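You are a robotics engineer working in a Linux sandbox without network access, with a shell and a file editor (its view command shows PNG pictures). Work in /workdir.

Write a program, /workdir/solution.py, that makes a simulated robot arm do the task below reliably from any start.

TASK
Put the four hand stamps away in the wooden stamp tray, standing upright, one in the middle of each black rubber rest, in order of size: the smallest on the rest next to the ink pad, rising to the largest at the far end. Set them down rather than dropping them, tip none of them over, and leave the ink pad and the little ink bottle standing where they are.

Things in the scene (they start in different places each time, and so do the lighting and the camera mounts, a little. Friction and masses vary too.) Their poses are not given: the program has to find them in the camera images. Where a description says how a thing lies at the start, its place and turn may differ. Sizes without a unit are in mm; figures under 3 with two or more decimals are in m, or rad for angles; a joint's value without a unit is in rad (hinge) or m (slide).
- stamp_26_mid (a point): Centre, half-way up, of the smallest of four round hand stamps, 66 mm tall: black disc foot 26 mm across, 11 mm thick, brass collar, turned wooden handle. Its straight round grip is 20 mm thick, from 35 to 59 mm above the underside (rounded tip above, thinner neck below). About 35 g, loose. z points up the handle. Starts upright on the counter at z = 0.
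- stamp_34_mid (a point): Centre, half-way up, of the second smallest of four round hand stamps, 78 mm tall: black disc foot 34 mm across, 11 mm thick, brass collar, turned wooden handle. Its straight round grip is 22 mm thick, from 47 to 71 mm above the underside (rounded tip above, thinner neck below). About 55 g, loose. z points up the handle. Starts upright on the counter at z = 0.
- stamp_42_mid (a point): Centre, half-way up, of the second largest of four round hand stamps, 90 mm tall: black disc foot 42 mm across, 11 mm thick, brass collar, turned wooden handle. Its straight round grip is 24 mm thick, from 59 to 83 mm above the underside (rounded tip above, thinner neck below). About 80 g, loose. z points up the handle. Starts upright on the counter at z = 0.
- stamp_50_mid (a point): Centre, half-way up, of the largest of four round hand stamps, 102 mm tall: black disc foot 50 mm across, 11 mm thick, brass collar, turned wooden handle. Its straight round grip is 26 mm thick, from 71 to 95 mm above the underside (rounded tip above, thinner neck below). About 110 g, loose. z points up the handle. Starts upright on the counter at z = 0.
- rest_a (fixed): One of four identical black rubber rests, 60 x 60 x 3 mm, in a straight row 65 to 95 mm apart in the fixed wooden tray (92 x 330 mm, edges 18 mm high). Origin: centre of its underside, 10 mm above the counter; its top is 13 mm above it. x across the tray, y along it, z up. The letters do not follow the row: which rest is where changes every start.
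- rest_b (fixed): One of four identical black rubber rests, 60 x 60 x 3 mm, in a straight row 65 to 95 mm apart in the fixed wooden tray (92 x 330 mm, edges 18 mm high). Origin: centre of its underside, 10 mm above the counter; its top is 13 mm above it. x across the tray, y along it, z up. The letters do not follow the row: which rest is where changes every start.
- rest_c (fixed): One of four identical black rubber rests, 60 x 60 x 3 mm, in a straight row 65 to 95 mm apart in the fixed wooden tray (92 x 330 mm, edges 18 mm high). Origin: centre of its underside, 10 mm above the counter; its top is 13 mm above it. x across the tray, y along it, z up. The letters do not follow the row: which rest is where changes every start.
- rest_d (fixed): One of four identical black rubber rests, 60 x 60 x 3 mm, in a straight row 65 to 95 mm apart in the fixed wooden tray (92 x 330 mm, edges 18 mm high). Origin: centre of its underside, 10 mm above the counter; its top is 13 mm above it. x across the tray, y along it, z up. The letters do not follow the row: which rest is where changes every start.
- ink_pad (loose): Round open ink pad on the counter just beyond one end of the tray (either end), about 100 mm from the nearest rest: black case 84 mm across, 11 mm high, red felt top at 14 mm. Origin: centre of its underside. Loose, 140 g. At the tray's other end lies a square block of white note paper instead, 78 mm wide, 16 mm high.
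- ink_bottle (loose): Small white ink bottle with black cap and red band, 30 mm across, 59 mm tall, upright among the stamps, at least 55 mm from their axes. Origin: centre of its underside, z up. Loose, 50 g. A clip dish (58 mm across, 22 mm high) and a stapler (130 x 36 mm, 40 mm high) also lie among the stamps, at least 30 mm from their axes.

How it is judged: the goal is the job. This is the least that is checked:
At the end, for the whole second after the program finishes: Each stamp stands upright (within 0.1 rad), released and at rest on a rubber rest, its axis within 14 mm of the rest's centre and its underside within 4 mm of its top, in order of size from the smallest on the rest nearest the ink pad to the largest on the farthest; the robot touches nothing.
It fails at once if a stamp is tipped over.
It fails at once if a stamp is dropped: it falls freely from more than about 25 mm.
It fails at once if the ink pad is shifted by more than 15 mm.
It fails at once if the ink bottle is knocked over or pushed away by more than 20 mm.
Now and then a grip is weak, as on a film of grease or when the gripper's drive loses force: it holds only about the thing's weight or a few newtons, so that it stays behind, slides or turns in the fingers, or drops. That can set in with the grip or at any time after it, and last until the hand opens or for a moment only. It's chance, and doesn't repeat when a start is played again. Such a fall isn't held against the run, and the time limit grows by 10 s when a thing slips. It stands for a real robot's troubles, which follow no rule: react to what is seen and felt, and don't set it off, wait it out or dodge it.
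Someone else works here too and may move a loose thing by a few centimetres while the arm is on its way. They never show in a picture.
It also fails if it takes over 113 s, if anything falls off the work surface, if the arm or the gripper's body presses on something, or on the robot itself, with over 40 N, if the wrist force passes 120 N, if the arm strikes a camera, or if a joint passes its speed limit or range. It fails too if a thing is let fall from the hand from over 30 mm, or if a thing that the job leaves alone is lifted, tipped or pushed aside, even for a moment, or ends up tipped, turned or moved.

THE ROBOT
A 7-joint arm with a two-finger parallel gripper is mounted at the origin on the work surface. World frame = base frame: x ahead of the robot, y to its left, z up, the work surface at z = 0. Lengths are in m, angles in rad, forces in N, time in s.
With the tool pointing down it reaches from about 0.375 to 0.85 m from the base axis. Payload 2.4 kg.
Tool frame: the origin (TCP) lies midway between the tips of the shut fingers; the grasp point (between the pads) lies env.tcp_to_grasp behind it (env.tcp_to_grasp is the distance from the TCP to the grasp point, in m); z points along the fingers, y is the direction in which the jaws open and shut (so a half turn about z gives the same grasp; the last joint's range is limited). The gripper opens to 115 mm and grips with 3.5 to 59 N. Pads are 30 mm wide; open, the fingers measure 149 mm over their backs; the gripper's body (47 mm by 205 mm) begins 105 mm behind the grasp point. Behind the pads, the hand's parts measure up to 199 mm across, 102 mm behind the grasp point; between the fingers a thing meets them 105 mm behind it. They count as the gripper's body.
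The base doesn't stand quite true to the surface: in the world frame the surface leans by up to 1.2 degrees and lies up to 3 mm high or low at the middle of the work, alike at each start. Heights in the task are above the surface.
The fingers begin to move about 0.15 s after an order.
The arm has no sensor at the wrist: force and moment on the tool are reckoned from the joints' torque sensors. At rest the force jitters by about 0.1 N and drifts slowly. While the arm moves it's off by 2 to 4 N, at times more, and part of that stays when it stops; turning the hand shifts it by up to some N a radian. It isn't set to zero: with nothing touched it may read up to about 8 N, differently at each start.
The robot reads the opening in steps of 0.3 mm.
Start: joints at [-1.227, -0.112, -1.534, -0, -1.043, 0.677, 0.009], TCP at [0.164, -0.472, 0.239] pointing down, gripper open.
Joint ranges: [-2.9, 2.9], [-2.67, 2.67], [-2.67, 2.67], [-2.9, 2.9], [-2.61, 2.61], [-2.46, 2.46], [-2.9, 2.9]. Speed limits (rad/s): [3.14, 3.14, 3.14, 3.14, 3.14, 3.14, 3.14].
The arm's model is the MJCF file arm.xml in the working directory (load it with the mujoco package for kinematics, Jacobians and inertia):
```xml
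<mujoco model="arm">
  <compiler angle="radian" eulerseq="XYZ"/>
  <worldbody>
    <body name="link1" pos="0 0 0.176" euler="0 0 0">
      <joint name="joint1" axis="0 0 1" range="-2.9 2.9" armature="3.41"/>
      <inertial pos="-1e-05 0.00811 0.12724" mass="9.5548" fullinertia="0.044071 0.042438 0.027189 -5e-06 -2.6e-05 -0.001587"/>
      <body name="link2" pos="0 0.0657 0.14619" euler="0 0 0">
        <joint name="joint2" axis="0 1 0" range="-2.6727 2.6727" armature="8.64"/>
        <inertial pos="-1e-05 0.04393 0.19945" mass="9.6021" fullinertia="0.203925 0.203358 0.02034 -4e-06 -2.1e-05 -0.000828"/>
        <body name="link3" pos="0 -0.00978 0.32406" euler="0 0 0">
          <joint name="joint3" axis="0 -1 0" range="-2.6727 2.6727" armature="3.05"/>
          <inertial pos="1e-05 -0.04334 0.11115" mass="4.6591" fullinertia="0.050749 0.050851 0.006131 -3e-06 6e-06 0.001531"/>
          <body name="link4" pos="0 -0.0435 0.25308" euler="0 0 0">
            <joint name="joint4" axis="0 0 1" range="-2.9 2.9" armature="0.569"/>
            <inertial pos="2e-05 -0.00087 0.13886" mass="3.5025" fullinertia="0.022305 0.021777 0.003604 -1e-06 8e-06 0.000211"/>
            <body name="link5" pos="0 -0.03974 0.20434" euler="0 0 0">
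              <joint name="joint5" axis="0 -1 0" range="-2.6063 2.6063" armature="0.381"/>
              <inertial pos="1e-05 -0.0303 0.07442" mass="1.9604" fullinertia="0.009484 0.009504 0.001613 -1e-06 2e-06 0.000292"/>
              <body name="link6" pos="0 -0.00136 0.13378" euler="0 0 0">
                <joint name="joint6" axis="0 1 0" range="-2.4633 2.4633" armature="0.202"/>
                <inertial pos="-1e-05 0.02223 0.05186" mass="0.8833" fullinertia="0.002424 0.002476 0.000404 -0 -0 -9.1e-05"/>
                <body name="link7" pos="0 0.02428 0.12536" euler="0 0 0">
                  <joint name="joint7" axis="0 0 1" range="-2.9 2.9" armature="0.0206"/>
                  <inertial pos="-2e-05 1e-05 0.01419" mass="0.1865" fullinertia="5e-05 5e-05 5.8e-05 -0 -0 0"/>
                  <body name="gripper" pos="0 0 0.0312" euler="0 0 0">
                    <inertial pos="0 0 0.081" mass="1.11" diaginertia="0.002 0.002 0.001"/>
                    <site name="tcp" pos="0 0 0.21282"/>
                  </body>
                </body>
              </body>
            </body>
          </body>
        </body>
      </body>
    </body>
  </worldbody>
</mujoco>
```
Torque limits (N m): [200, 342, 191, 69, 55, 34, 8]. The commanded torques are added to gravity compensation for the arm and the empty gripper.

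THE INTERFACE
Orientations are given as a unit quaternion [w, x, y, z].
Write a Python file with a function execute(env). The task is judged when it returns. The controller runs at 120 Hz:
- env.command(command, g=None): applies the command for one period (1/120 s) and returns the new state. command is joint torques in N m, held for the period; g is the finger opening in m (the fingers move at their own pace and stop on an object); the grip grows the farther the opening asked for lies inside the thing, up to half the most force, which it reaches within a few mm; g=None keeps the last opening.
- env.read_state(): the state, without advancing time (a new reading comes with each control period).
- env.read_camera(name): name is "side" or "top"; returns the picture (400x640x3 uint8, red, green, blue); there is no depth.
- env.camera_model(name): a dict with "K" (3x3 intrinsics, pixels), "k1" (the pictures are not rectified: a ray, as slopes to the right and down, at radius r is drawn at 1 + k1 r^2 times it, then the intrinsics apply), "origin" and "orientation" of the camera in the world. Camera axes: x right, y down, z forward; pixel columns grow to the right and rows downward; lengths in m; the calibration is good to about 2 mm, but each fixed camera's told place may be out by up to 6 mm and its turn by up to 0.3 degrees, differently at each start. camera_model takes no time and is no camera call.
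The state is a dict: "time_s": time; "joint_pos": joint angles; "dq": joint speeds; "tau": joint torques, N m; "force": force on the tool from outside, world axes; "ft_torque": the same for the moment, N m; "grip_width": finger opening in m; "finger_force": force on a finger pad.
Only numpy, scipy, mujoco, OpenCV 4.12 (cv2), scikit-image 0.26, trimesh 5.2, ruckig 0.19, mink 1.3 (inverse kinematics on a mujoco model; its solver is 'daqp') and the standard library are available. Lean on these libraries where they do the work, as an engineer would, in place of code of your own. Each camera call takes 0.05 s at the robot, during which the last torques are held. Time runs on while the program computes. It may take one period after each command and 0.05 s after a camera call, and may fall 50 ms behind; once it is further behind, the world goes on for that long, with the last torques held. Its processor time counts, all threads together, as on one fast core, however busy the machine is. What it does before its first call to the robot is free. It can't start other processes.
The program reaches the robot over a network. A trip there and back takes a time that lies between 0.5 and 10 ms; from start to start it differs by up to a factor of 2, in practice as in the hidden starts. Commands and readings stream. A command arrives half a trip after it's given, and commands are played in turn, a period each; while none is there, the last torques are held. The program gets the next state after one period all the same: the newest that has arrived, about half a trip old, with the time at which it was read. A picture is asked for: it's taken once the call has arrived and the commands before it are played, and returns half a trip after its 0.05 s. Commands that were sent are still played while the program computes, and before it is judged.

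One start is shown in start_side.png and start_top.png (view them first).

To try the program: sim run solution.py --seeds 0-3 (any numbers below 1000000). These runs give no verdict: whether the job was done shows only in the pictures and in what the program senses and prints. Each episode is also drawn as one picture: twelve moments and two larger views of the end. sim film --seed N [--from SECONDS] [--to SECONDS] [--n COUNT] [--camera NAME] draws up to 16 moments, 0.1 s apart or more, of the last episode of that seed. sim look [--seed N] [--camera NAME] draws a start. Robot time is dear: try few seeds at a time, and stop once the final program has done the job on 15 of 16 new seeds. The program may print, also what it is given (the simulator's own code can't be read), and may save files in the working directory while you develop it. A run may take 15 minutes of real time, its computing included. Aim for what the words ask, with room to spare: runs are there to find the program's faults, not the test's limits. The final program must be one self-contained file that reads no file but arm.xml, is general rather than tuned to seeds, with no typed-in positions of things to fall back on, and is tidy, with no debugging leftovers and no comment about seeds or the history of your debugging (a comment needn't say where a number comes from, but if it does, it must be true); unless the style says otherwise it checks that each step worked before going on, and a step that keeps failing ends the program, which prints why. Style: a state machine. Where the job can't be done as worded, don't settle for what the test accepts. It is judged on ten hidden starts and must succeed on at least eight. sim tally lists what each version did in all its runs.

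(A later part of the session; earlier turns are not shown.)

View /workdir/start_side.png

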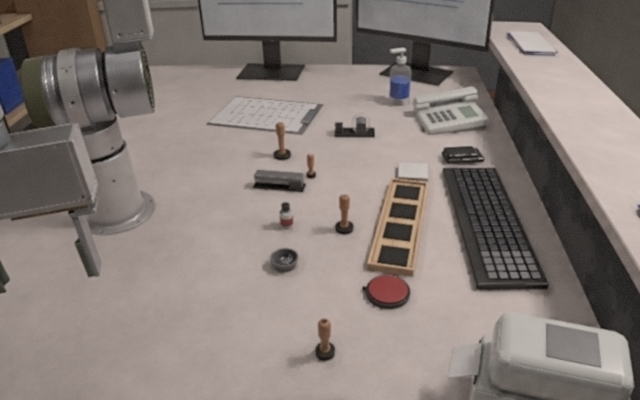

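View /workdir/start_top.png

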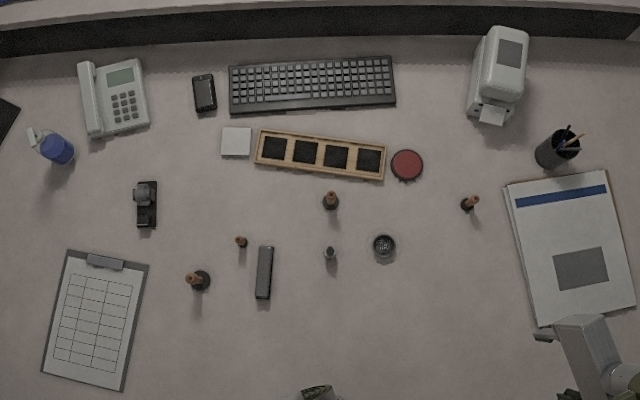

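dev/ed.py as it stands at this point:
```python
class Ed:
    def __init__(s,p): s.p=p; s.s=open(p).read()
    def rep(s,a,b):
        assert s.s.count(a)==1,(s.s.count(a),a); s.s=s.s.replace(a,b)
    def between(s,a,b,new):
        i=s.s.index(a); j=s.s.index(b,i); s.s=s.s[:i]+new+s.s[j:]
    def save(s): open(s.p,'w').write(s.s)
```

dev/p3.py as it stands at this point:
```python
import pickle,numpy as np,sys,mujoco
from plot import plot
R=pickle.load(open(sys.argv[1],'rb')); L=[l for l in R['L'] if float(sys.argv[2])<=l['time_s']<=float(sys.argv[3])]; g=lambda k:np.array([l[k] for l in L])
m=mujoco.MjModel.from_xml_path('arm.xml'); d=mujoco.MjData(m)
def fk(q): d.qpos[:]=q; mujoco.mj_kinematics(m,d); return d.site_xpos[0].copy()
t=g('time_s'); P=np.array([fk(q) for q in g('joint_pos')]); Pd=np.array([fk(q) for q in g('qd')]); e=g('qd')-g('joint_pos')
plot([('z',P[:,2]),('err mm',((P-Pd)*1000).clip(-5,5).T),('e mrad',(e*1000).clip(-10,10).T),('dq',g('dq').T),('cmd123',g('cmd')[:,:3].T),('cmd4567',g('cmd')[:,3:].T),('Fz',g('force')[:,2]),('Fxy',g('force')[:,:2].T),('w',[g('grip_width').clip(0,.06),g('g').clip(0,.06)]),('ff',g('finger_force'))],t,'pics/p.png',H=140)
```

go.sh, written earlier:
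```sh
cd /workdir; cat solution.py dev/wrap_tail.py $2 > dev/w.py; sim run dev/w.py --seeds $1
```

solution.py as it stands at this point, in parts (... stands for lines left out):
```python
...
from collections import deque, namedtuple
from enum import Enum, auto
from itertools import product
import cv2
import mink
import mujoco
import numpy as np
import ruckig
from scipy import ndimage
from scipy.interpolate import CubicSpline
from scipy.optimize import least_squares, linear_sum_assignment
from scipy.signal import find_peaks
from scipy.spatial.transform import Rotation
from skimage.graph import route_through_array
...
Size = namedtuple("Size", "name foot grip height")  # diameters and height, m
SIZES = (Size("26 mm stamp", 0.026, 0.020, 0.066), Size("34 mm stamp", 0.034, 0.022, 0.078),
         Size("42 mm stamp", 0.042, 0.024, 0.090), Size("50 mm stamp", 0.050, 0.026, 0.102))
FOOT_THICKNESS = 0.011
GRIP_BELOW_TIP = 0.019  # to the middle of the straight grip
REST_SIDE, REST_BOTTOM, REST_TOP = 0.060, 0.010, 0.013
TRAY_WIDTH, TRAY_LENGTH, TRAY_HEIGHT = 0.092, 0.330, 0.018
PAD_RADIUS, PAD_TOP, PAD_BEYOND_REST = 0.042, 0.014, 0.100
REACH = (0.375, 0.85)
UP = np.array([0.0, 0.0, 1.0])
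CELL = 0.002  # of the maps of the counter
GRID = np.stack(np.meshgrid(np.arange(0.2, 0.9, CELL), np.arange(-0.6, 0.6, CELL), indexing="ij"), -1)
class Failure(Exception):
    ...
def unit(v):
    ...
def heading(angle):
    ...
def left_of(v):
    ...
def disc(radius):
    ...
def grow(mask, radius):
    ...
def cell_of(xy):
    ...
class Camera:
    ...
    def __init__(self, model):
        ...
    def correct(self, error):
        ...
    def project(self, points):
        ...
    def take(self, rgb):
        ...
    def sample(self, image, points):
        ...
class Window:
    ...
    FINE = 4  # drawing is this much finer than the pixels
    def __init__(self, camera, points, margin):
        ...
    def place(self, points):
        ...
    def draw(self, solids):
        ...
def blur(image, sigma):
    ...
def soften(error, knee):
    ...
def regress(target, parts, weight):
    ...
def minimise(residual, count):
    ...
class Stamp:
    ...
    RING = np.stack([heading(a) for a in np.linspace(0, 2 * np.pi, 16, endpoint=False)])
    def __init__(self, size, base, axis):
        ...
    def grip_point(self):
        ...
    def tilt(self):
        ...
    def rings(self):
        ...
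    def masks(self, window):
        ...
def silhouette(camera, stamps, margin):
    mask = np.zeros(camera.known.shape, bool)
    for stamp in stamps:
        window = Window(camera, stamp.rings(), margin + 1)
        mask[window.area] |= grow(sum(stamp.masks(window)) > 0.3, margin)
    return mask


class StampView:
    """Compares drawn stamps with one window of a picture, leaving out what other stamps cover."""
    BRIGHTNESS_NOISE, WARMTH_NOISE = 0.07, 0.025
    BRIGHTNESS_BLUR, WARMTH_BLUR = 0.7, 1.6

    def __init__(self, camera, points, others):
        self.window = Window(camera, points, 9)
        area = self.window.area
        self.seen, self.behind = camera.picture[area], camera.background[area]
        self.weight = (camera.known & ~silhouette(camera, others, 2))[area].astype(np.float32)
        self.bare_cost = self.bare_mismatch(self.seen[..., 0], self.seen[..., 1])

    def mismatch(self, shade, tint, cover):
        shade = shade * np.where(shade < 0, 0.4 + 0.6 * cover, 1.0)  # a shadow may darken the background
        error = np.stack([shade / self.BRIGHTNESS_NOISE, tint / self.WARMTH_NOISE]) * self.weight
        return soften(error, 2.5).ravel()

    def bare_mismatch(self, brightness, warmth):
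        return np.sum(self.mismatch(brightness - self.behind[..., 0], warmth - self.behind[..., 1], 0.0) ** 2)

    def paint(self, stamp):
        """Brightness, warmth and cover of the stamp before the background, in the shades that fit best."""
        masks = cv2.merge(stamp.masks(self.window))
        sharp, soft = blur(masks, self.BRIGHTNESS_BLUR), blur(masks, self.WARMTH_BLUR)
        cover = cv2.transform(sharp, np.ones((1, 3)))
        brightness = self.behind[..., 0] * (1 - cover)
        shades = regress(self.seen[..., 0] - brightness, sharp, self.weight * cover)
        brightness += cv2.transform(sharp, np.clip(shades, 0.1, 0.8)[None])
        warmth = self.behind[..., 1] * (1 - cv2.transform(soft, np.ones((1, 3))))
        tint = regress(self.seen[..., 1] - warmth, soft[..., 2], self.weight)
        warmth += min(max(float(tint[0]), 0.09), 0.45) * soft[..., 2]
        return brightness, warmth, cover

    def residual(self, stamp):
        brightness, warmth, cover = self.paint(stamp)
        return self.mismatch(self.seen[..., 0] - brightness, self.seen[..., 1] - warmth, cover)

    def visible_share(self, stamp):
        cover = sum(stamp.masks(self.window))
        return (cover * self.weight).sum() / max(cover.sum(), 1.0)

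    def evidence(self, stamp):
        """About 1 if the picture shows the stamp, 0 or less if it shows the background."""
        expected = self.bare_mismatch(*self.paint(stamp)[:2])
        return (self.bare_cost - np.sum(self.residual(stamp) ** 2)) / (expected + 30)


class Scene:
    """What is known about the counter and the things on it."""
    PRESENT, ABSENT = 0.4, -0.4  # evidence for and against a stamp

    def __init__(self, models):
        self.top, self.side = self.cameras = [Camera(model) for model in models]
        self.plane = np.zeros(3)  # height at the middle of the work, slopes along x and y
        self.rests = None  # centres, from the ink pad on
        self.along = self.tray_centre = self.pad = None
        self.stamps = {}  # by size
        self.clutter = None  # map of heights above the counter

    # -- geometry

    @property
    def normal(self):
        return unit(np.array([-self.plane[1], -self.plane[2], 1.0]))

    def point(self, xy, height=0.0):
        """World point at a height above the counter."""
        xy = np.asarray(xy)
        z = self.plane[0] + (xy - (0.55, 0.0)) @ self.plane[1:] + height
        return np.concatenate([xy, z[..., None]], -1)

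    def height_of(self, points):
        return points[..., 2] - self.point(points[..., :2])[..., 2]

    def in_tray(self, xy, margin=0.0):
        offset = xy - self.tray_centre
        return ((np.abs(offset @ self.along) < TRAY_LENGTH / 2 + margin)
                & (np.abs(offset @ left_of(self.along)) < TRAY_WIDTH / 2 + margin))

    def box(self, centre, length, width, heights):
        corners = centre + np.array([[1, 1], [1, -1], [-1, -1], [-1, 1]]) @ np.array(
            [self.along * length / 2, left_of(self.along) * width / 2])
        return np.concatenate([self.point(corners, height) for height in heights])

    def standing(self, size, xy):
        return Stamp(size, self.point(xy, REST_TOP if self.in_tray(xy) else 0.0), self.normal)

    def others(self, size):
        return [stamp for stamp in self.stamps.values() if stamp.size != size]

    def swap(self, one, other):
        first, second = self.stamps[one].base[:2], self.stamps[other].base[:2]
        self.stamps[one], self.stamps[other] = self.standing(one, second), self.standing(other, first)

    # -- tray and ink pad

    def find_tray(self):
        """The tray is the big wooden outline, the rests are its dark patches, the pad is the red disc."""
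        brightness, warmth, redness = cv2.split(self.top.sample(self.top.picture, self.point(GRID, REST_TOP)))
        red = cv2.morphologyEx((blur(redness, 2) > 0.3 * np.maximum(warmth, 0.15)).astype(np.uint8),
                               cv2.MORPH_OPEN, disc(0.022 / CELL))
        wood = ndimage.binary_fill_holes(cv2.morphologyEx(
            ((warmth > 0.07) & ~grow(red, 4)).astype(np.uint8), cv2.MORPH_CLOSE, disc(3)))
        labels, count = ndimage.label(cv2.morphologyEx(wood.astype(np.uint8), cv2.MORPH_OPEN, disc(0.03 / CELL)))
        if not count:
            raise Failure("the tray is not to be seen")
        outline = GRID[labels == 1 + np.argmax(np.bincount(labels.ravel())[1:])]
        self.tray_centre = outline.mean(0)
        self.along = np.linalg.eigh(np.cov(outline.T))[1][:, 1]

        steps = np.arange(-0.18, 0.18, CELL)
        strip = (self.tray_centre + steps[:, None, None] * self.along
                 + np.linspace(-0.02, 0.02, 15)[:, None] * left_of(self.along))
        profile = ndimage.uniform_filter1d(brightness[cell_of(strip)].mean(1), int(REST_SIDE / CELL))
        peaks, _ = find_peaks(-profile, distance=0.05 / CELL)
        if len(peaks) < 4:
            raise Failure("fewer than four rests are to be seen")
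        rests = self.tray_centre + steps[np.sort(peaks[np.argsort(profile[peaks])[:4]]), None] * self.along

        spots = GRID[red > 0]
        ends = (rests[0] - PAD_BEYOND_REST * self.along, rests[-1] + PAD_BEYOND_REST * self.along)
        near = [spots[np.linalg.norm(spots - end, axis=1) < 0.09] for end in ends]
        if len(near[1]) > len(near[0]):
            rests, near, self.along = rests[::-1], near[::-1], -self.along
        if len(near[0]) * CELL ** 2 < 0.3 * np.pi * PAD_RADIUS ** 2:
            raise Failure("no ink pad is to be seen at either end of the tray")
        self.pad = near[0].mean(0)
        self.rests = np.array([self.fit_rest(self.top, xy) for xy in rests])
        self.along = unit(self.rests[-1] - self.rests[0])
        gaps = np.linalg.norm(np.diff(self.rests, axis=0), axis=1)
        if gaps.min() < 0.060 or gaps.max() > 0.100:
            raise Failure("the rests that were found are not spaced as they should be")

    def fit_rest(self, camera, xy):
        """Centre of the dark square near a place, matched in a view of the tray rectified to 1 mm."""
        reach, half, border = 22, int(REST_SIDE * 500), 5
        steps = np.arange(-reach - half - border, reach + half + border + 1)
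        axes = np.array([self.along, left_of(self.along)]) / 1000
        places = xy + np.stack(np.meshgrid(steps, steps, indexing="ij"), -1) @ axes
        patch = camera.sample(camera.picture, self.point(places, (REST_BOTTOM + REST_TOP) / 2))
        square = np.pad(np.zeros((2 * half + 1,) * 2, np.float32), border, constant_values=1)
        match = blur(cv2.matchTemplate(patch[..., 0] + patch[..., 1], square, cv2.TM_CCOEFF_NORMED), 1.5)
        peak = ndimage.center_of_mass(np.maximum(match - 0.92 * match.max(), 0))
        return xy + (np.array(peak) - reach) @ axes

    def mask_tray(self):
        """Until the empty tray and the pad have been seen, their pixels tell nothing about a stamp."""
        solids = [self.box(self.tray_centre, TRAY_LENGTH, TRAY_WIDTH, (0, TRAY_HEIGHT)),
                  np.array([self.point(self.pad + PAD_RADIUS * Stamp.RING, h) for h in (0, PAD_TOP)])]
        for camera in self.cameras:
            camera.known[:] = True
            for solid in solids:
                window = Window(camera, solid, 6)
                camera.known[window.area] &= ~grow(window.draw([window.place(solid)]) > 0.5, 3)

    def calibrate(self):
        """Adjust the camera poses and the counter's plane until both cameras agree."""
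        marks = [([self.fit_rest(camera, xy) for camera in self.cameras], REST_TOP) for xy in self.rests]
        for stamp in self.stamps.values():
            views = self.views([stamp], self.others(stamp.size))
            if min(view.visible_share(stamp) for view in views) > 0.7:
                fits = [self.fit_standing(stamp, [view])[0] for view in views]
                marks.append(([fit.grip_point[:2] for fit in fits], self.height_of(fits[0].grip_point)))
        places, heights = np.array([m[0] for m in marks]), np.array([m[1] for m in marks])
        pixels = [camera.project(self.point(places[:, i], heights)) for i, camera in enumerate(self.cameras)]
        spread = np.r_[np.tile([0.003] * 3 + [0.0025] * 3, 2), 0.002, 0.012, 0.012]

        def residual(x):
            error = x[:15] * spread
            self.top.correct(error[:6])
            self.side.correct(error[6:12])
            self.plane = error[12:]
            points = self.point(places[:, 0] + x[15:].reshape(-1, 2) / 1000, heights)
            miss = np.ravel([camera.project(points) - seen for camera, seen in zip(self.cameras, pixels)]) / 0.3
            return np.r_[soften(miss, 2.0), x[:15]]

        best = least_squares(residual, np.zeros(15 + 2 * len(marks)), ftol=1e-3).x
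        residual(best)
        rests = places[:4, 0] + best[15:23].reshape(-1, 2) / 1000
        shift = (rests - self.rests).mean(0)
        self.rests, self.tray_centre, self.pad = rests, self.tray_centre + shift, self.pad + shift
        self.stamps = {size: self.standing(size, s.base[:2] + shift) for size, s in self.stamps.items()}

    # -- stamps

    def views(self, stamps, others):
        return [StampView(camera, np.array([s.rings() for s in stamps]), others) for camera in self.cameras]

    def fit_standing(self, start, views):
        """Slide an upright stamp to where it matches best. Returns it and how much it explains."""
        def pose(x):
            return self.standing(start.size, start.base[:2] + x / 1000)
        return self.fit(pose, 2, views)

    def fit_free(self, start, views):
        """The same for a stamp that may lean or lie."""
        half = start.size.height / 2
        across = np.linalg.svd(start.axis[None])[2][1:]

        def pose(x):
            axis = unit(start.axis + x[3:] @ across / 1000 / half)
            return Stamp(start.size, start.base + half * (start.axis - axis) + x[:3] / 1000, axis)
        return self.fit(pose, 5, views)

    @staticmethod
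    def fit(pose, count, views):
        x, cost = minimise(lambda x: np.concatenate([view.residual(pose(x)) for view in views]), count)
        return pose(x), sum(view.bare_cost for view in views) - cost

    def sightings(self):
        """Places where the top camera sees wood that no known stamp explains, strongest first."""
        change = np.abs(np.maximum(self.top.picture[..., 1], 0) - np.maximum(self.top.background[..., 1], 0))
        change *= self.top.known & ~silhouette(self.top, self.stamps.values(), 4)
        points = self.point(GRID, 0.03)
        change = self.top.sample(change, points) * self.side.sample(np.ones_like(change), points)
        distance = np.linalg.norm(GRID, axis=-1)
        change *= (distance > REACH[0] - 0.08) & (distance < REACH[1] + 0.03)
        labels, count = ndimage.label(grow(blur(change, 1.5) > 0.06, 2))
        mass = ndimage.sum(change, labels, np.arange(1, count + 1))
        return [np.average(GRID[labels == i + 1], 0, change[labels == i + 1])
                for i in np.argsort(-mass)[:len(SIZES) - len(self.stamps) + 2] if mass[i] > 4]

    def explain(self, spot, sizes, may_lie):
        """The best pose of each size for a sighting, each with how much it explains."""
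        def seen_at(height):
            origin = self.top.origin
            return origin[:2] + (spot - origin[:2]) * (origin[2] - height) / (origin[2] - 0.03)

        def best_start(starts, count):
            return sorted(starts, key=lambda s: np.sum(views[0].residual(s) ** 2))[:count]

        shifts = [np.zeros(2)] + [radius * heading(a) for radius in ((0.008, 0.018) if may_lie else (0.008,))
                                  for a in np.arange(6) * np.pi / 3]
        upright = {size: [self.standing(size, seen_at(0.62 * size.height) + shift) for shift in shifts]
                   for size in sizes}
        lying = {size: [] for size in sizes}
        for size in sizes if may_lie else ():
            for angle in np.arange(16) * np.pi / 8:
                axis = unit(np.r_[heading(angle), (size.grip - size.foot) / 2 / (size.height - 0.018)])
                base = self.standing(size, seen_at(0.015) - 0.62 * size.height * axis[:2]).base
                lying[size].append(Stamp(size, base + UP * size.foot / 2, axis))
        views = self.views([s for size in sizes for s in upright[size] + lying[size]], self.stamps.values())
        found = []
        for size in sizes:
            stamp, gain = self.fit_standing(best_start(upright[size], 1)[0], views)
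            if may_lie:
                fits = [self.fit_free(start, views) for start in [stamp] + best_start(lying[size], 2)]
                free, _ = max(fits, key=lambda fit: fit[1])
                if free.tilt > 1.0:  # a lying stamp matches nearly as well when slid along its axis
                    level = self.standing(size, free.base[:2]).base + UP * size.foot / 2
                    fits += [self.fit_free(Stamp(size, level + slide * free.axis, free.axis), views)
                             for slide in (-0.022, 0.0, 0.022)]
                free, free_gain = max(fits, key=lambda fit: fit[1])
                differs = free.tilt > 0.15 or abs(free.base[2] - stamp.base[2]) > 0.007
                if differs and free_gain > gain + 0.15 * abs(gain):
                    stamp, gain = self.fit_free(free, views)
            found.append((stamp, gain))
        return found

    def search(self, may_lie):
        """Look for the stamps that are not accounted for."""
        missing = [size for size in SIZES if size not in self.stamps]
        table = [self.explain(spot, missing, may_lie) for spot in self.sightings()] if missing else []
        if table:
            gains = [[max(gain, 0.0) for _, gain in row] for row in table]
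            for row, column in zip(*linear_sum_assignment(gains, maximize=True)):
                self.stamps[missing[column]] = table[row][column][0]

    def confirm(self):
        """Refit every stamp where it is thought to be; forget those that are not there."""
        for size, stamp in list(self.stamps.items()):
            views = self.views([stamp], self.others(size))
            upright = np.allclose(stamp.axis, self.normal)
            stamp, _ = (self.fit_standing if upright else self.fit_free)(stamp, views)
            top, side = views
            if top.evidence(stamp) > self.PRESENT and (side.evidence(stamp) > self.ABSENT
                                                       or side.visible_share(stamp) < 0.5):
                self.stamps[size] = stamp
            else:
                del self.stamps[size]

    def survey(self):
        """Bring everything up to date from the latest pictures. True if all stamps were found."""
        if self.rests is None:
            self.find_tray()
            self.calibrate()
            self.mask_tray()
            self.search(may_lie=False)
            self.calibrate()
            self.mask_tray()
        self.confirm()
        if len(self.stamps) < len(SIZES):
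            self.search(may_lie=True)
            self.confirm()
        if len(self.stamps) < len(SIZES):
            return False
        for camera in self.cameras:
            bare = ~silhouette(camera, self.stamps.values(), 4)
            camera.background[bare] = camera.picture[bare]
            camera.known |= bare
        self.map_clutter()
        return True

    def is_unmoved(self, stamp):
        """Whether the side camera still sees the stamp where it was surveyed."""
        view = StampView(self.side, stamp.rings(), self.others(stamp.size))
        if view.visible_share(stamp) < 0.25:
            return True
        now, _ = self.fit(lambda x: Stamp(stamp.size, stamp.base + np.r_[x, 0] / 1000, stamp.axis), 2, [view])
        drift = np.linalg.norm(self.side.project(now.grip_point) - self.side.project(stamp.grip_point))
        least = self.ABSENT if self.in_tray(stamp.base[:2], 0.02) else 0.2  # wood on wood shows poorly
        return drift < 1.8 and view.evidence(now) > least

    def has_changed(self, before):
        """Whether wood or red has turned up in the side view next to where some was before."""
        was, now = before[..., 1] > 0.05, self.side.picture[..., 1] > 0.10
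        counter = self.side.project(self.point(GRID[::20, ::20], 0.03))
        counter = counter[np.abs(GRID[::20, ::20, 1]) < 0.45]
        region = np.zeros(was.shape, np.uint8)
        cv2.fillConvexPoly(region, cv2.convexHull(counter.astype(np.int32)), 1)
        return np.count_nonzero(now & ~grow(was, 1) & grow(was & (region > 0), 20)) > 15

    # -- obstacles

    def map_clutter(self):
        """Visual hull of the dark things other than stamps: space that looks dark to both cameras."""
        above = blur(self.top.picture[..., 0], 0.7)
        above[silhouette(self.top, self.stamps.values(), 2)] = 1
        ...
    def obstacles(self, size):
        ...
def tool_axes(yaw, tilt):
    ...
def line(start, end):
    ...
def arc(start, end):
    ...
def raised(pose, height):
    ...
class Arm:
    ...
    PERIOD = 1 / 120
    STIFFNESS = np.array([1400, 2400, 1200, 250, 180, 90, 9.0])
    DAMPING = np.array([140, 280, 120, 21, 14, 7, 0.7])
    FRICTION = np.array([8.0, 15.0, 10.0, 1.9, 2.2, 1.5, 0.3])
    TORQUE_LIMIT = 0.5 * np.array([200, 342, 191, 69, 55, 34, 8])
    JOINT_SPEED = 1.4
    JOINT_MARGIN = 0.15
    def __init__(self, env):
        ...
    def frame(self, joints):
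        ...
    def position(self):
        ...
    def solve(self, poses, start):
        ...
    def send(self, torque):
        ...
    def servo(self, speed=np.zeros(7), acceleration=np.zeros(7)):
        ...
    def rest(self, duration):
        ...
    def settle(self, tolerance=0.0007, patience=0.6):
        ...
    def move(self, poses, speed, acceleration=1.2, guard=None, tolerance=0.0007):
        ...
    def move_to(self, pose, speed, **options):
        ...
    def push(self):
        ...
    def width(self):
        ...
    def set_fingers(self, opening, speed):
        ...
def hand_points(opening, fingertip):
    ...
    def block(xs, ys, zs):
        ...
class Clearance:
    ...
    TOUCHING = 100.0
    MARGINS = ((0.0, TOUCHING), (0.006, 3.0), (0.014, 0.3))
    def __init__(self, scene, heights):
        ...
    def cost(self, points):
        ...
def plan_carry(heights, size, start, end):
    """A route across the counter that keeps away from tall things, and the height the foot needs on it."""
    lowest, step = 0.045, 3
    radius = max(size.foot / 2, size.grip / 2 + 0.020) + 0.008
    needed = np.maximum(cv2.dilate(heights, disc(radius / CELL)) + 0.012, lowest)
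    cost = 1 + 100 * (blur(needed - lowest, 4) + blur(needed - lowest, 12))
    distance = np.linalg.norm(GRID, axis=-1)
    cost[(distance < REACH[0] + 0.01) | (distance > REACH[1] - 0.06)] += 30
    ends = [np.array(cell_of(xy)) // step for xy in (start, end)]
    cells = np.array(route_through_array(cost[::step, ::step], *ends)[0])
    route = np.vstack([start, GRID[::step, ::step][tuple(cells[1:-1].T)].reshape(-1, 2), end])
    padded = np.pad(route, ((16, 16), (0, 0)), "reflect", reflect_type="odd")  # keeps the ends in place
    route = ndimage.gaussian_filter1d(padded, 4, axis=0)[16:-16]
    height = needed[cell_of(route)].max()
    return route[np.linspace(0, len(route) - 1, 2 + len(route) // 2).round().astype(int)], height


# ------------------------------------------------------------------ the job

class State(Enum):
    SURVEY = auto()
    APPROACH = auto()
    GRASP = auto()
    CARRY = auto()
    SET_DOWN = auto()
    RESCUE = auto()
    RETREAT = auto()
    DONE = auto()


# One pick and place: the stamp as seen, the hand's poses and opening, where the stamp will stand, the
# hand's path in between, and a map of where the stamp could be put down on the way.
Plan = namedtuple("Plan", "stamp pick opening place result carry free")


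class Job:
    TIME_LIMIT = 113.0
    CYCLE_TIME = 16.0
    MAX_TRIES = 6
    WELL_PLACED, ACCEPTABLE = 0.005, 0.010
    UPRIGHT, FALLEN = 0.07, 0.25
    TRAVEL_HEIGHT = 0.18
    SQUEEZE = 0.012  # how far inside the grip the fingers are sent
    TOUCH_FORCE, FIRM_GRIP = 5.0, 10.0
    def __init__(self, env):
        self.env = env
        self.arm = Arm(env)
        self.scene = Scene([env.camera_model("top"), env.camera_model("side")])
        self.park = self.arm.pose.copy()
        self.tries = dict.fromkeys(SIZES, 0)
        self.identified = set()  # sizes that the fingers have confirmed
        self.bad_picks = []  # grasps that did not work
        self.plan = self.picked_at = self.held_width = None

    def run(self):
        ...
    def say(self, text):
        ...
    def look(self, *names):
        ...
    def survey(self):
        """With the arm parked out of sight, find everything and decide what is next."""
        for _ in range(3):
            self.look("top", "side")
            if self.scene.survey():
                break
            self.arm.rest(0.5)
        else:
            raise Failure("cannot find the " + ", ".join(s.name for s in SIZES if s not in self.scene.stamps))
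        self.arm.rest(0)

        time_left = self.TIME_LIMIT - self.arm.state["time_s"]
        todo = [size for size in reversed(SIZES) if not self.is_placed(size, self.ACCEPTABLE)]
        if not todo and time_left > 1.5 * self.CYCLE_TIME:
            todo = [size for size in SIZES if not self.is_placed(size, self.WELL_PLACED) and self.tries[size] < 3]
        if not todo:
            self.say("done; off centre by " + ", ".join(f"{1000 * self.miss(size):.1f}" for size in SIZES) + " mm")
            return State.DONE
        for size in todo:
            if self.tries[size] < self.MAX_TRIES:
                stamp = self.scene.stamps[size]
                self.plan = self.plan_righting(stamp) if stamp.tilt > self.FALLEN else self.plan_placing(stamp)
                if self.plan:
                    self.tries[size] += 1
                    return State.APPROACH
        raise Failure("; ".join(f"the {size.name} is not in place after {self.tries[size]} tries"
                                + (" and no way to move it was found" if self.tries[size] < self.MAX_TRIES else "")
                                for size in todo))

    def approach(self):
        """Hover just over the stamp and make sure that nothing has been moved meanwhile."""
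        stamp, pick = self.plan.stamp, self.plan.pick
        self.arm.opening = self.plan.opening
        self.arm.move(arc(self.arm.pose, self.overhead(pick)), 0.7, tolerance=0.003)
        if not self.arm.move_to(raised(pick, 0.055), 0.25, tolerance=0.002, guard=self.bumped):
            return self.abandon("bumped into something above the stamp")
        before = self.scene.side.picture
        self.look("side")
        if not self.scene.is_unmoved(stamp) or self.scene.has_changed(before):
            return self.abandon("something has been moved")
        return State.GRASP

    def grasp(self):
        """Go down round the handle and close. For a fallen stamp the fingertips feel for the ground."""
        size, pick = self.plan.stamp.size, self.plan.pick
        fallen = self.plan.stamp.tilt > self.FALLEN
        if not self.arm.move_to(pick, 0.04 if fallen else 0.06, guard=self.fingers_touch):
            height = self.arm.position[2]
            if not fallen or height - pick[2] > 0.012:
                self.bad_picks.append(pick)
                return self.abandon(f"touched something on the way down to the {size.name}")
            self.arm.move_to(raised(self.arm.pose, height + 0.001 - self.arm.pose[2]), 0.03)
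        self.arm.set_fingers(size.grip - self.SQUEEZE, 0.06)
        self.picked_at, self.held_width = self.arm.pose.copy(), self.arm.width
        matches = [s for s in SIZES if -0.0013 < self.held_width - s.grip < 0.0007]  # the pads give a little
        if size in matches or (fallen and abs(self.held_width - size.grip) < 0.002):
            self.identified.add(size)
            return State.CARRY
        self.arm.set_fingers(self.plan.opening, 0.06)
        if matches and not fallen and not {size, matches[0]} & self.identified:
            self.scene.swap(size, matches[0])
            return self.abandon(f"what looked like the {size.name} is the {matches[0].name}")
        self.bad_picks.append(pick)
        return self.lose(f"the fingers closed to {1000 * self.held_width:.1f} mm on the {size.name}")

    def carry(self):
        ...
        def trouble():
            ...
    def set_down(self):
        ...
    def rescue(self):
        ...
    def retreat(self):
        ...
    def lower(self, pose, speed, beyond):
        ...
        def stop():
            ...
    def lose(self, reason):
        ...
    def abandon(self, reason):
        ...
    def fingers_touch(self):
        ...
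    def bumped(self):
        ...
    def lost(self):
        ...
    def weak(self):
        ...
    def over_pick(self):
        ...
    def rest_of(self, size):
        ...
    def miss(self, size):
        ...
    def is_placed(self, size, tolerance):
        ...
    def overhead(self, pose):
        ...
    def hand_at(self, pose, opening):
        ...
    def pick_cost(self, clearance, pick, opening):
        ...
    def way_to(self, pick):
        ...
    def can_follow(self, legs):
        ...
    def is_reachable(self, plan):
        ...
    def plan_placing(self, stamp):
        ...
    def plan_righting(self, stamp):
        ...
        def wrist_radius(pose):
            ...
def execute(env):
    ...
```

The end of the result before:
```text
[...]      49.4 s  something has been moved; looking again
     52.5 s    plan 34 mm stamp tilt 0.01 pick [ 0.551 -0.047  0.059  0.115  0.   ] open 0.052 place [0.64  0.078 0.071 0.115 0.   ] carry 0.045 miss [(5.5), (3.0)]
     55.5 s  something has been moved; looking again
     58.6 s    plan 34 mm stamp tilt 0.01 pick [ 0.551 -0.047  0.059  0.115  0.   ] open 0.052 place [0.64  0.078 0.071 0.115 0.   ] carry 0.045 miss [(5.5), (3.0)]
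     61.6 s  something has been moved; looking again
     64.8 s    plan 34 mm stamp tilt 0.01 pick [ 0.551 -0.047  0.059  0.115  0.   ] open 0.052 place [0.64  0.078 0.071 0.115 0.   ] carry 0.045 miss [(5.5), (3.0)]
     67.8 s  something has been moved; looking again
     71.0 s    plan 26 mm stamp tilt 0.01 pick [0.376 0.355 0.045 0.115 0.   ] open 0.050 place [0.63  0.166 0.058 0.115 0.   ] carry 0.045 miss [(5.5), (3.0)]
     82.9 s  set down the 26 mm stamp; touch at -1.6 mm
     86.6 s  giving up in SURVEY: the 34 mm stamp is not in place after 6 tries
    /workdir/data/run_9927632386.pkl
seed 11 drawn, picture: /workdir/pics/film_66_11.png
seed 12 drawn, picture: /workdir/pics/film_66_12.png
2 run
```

```bash
cd /workdir; cat > dev/e10.py <<'E'
from ed import Ed
e=Ed('solution.py')
e.between("    def is_unmoved(self, stamp):","    def has_changed",'''    def has_moved(self, stamp, before):
        """Whether the side camera no longer sees the stamp where it did in an earlier picture."""
        sights = []
        for picture in (before, self.side.picture):
            view = StampView(self.side, picture, stamp.rings(), self.others(stamp.size))
            if view.visible_share(stamp) < 0.25:
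                return False
            fit, _ = self.fit(lambda x: Stamp(stamp.size, stamp.base + np.r_[x, 0] / 1000, stamp.axis), 2, [view])
            sights.append((self.side.project(fit.grip_point), view.evidence(fit)))
        (was, was_sure), (now, now_sure) = sights
        return np.linalg.norm(now - was) > 1.8 or now_sure < was_sure - 0.5

''')
e.rep("def __init__(self, camera, points, others):","def __init__(self, camera, picture, points, others):")
e.rep("self.seen, self.behind = camera.picture[area]","self.seen, self.behind = picture[area]")
e.rep("        return [StampView(camera, np.array([s.rings() for s in stamps]), others) for camera in self.cameras]",
"        points = np.array([stamp.rings() for stamp in stamps])\n        return [StampView(camera, camera.picture, points, others) for camera in self.cameras]")
e.between("        if not self.scene.is_unmoved(stamp)","    def grasp(",'''        # If the same alarm has just proved false, it is the hand or its shadow that the camera sees.
        cleared = self.doubted is not None and np.linalg.norm(self.doubted.base - stamp.base) < 0.003
        self.doubted = None
        if not cleared and (self.scene.has_moved(stamp, before) or self.scene.has_changed(before)):
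            self.doubted = stamp
            return self.abandon("something seems to have been moved")
        return State.GRASP

''')
e.rep("self.plan = self.picked_at = self.held_width = None","self.plan = self.doubted = self.picked_at = self.held_width = None")
e.rep("MAX_TRIES = 6","MAX_TRIES = 7")
e.rep("not self.is_placed(size, self.WELL_PLACED) and self.tries[size] < 3]","not self.is_placed(size, self.WELL_PLACED) and self.tries[size] < 4]")
e.save()
E
python dev/e10.py; python dev/p3.py data/run_9949250866.pkl 18 28
cat > dev/al.py <<'E'
import pickle,sys,glob,numpy as np
sys.path.insert(0,'.')
from solution import *
for f in sys.argv[1:]:
  R=pickle.load(open(f,'rb')); I=R['I']; S=Scene(R['m']); T=np.array([l['time_s'] for l in R['L']]); o=[]
  for i,(t,n,im) in enumerate(I):
    if n=='top': S.top.take(im); S.side.take(I[i+1][2]); S.survey()
    elif I[i-1][1]!='top':
        p=R['L'][np.searchsorted(T,t)]['pose']; s=min(S.stamps.values(),key=lambda s:np.linalg.norm(s.grip_point[:2]-p[:2]))
        b=S.side.picture; S.side.take(im); o.append(f'{t:.0f}:{int(S.has_moved(s,b))}{int(S.has_changed(b))}')
  print(f,*o)
E
ls data/run_* | OMP_NUM_THREADS=1 xargs -P4 -n5 python dev/al.py
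```

View /workdir/pics/p.png

```text
data/run_9927632386.pkl 3:00 18:00 33:00 43:01 49:01 55:01 62:01 68:01 75:00
data/run_9949250866.pkl 4:00 17:00 40:00 46:00 52:00 58:00 64:00 70:00 77:00 87:00
data/run_8410703076.pkl 4:00 18:00 33:00
data/run_8564490554.pkl 3:00 17:00 26:00
data/run_8570031077.pkl 3:00 17:00 30:00 46:00
data/run_8574583914.pkl 4:00 18:00 31:00 47:00
data/run_8578622116.pkl 5:00 19:01 25:00 39:00 52:00
data/run_8729788588.pkl
data/run_8873296334.pkl 11:00 25:00 39:00 57:00 74:00
data/run_9073133030.pkl 4:00 17:00 32:01 39:00 52:00 67:00 79:00
data/run_9075347632.pkl 4:00 18:00 35:00 50:00 62:00 76:00 83:00 91:00
data/run_9087276759.pkl 4:00 19:01 25:00 37:00 51:00 63:00 74:00 85:00
data/run_9119923761.pkl 3:00 18:00 29:00 45:00 57:00 70:00 84:00 100:00
data/run_9391235027.pkl 3:00 17:00 30:00 45:00 60:00
data/run_9396142954.pkl 4:00 17:00 32:01 39:00 51:00 65:00
data/run_9424726663.pkl 4:00 19:01 24:00 36:00 53:00 66:00 81:00
data/run_9457136848.pkl 4:00 14:00 28:00 44:00 58:00 77:00 89:00 104:00
```

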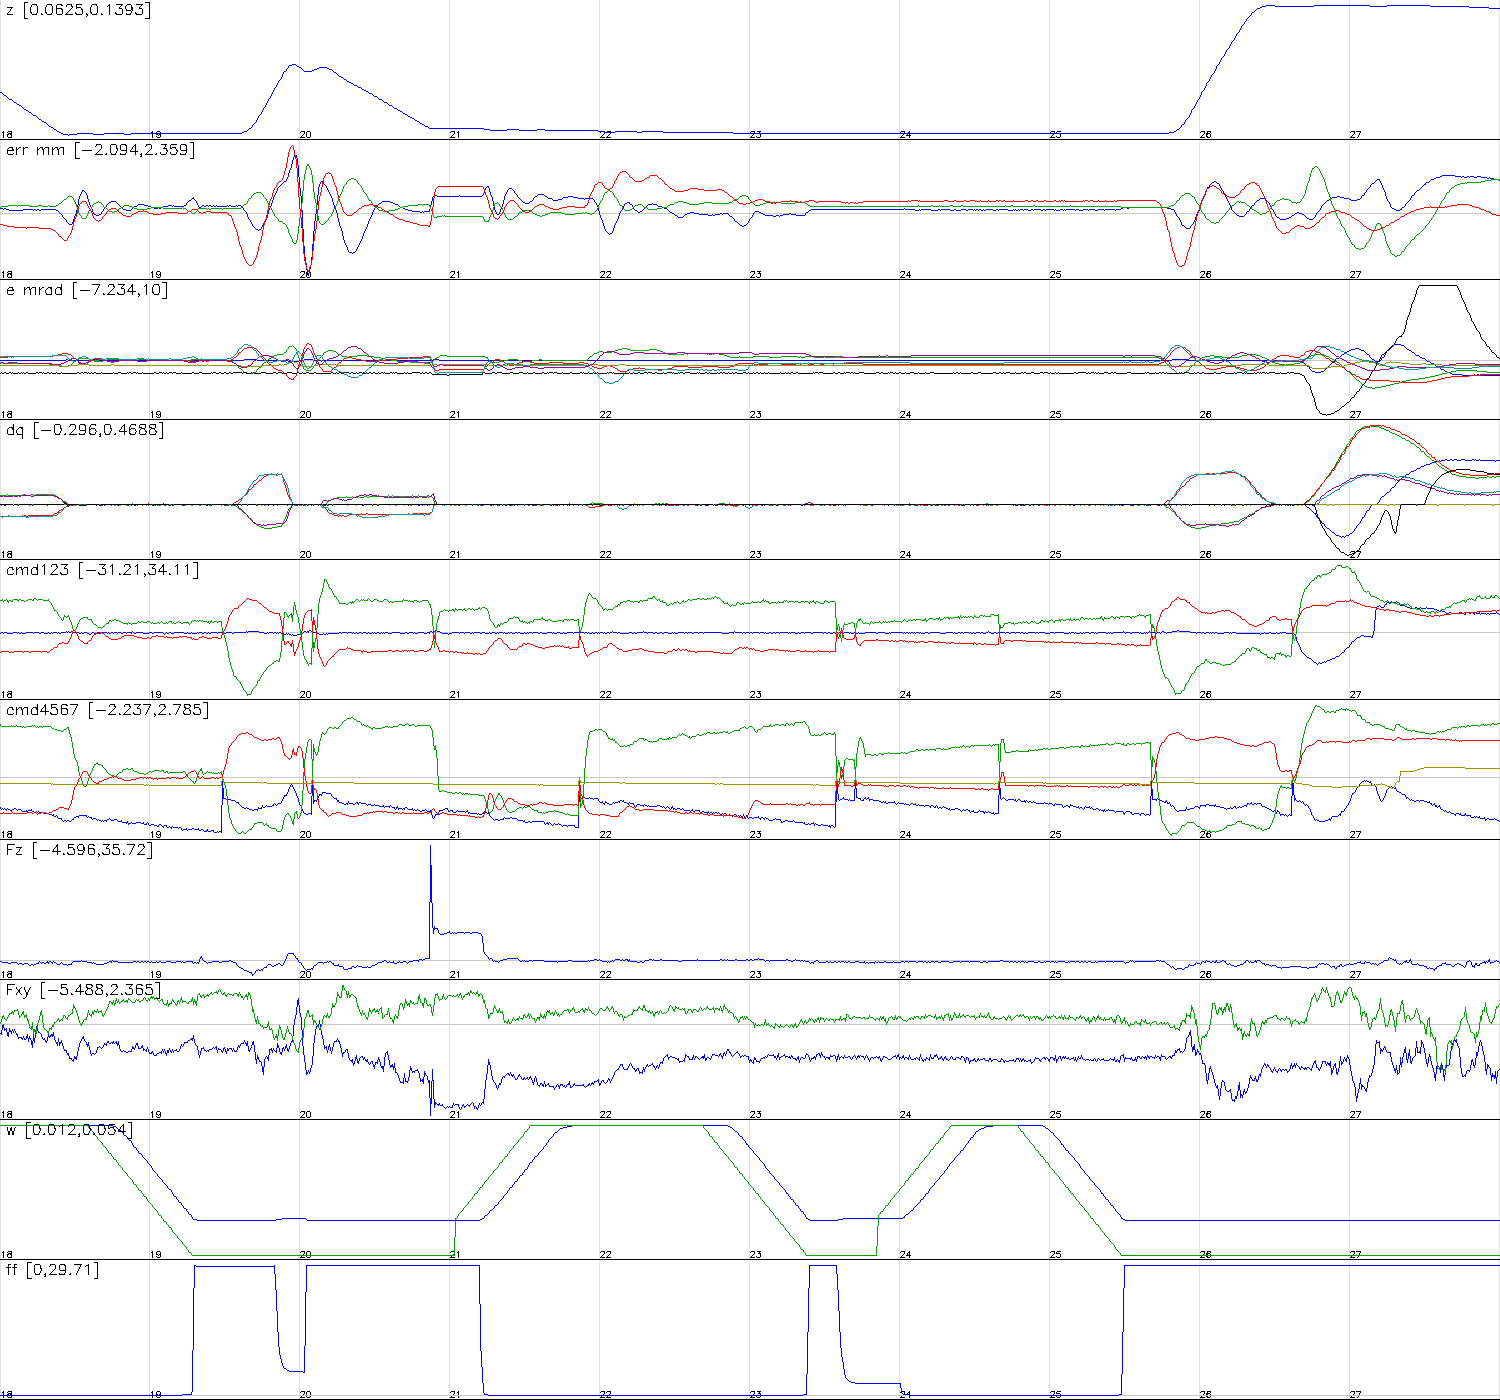

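```bash
cd /workdir; python - <<'E'
import pickle,sys,numpy as np,cv2
from solution import *
rows=[]
for f,T in(('9927632386',43),('9424726663',19)):
  R=pickle.load(open(f'data/run_{f}.pkl','rb')); I=R['I']; S=Scene(R['m']); S.side.take(I[1][2])
  i=min(range(len(I)),key=lambda i:abs(I[i][0]-T)); S.side.take(I[i-1][2]); b=S.side.picture; S.side.take(I[i][2])
  was,now=b[...,1]>.05,S.side.picture[...,1]>.1; m=now&~grow(was,1)&grow(was,20); im=I[i][2].copy(); im[m]=(0,255,0); print(m.sum(),S.side.picture[m].mean(0))
  rows.append(np.hstack([I[i][2],im]))
cv2.imwrite('pics/z.png',np.vstack(rows)[...,::-1])
E
```

View /workdir/pics/z.png

```text
3372 [ 0.58960986  0.1612963  -0.08779351]
2391 [ 0.5022564   0.16495894 -0.05622142]
```

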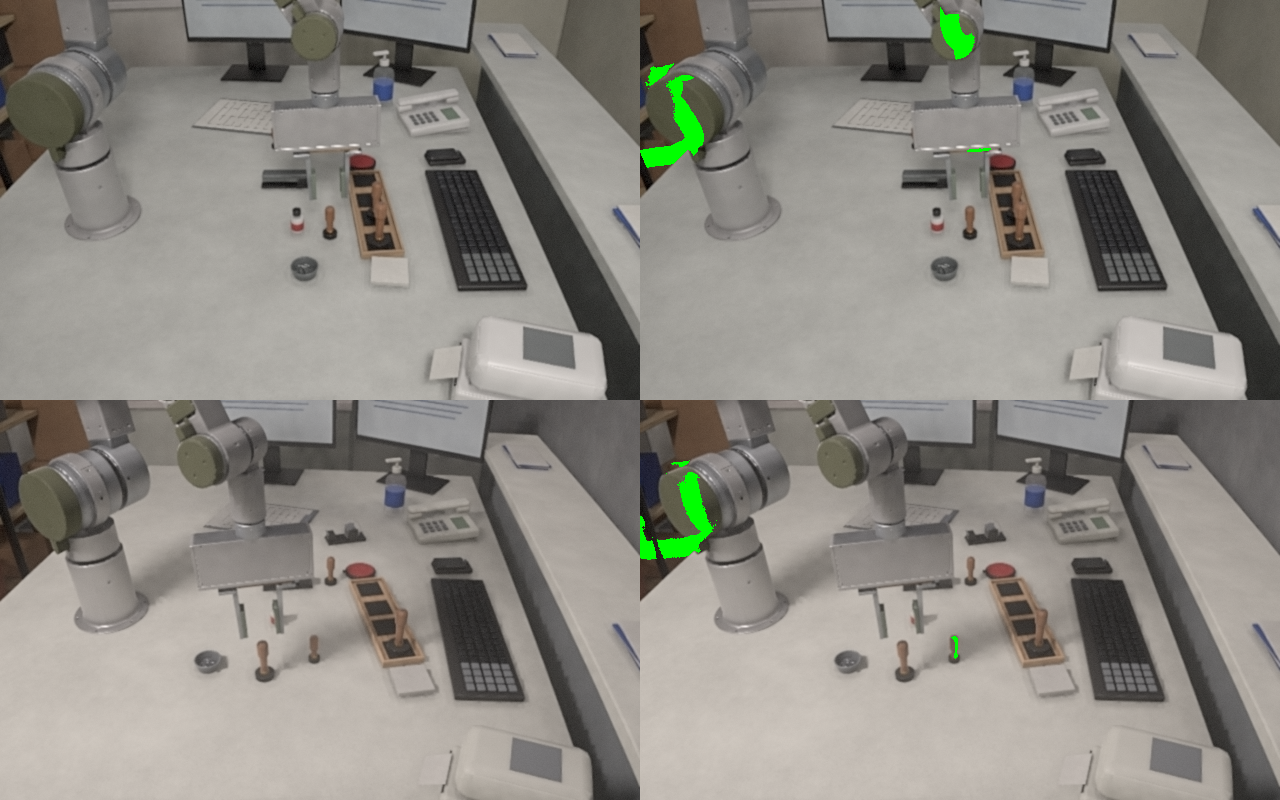

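```bash
cd /workdir; cat > dev/e11.py <<'E'
from ed import Ed
e=Ed('solution.py')
e.between("    def has_changed(self, before):","    # -- obstacles",'''    def has_changed(self, before, hand):
        """Whether wood or red has turned up in the side view next to where some was before.

        The points of the hand are left out, as its metal mirrors the tray."""
        def outline(points):
            hull = cv2.convexHull(self.side.project(points).astype(np.int32))
            return cv2.fillConvexPoly(np.zeros(before.shape[:2], np.uint8), hull, 1) > 0

        places = GRID[::20, ::20].reshape(-1, 2)
        work_area = outline(self.point(places[np.abs(places[:, 1]) < 0.45], 0.03))
        was, now = before[..., 1] > 0.05, self.side.picture[..., 1] > 0.10
        return np.count_nonzero(now & ~grow(was, 1) & grow(was & work_area, 20) & ~grow(outline(hand), 4)) > 15

''')
e.rep("""        if not cleared and (self.scene.has_moved(stamp, before) or self.scene.has_changed(before)):""","""        hand = self.hand_at(self.arm.pose, self.plan.opening)
        if not cleared and (self.scene.has_moved(stamp, before) or self.scene.has_changed(before, hand)):""")
e.save()
E
python dev/e11.py; sed -i 's/S.has_changed(b)/S.has_changed(b,p[:3]+hand_points(.055,.0115)@tool_axes(*p[3:]).T)/' dev/al.py; python dev/al.py data/run_9927632386.pkl data/run_9424726663.pkl data/run_9396142954.pkl data/run_8578622116.pkl; sed -i 's/\[.004,.005\]/[.005,.006]/' dev/sab_pol.py;  bash dev/go.sh 12 dev/sab_pol.py | cut -c1-170
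```

```text
data/run_9927632386.pkl 3:00 18:00 33:00 43:00 49:00 55:00 62:00 68:00 75:00
data/run_9424726663.pkl 4:00 19:01 24:00 36:00 53:00 66:00 81:00
data/run_9396142954.pkl 4:00 17:00 32:01 39:00 51:00 65:00
data/run_8578622116.pkl 5:00 19:01 25:00 39:00 52:00
seed 12: ran (82.09 s, 1.27 s of it while the program computed)
  peaks (forces smoothed over 0.04 s; joint_speed as a share of its limit): {'wrist_N': 9.57, 'joint_speed': 0.34}
  printed:
      0.8 s    plan 50 mm stamp tilt 0.01 pick [ 0.357 -0.295  0.087  0.115  0.   ] open 0.056 place [ 0.66  -0.081  0.096  0.115  0.   ] carry 0.052 miss []
     11.5 s  set down the 50 mm stamp; touch at -3.0 mm
     14.7 s    plan 42 mm stamp tilt 0.01 pick [0.513 0.045 0.071 0.115 0.   ] open 0.054 place [0.656 0.013 0.083 0.115 0.   ] carry 0.045 miss [(3.0)]
     23.2 s  the grip on the 42 mm stamp was weak, so it was put down; looking again
     26.9 s    plan 42 mm stamp tilt 0.01 pick [0.548 0.063 0.071 0.115 0.   ] open 0.054 place [0.651 0.007 0.083 0.115 0.   ] carry 0.045 miss [(3.0)]
     36.8 s  set down the 42 mm stamp; touch at +2.0 mm
     40.1 s    plan 34 mm stamp tilt 0.01 pick [0.377 0.352 0.057 0.115 0.   ] open 0.052 place [0.64  0.078 0.071 0.115 0.   ] carry 0.045 miss [(1.0), (3.2)]
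     47.0 s  what looked like the 34 mm stamp is the 26 mm stamp; looking again
     51.1 s    plan 34 mm stamp tilt 0.01 pick [ 0.551 -0.047  0.059  0.115  0.   ] open 0.052 place [0.64  0.078 0.071 0.115 0.   ] carry 0.045 miss [(1.2), (2.9)]
     61.3 s  set down the 34 mm stamp; touch at -1.1 mm
     64.8 s    plan 26 mm stamp tilt 0.01 pick [0.377 0.355 0.045 0.115 0.   ] open 0.050 place [0.63  0.166 0.058 0.115 0.   ] carry 0.045 miss [(1.6), (0.8), (2.9)]
     76.8 s  set down the 26 mm stamp; touch at -1.6 mm
     80.5 s  done; off centre by 0.4, 1.4, 0.8, 2.9 mm
    /workdir/data/run_219114886.pkl
seed 12 drawn, picture: /workdir/pics/film_67_12.png
1 run
```

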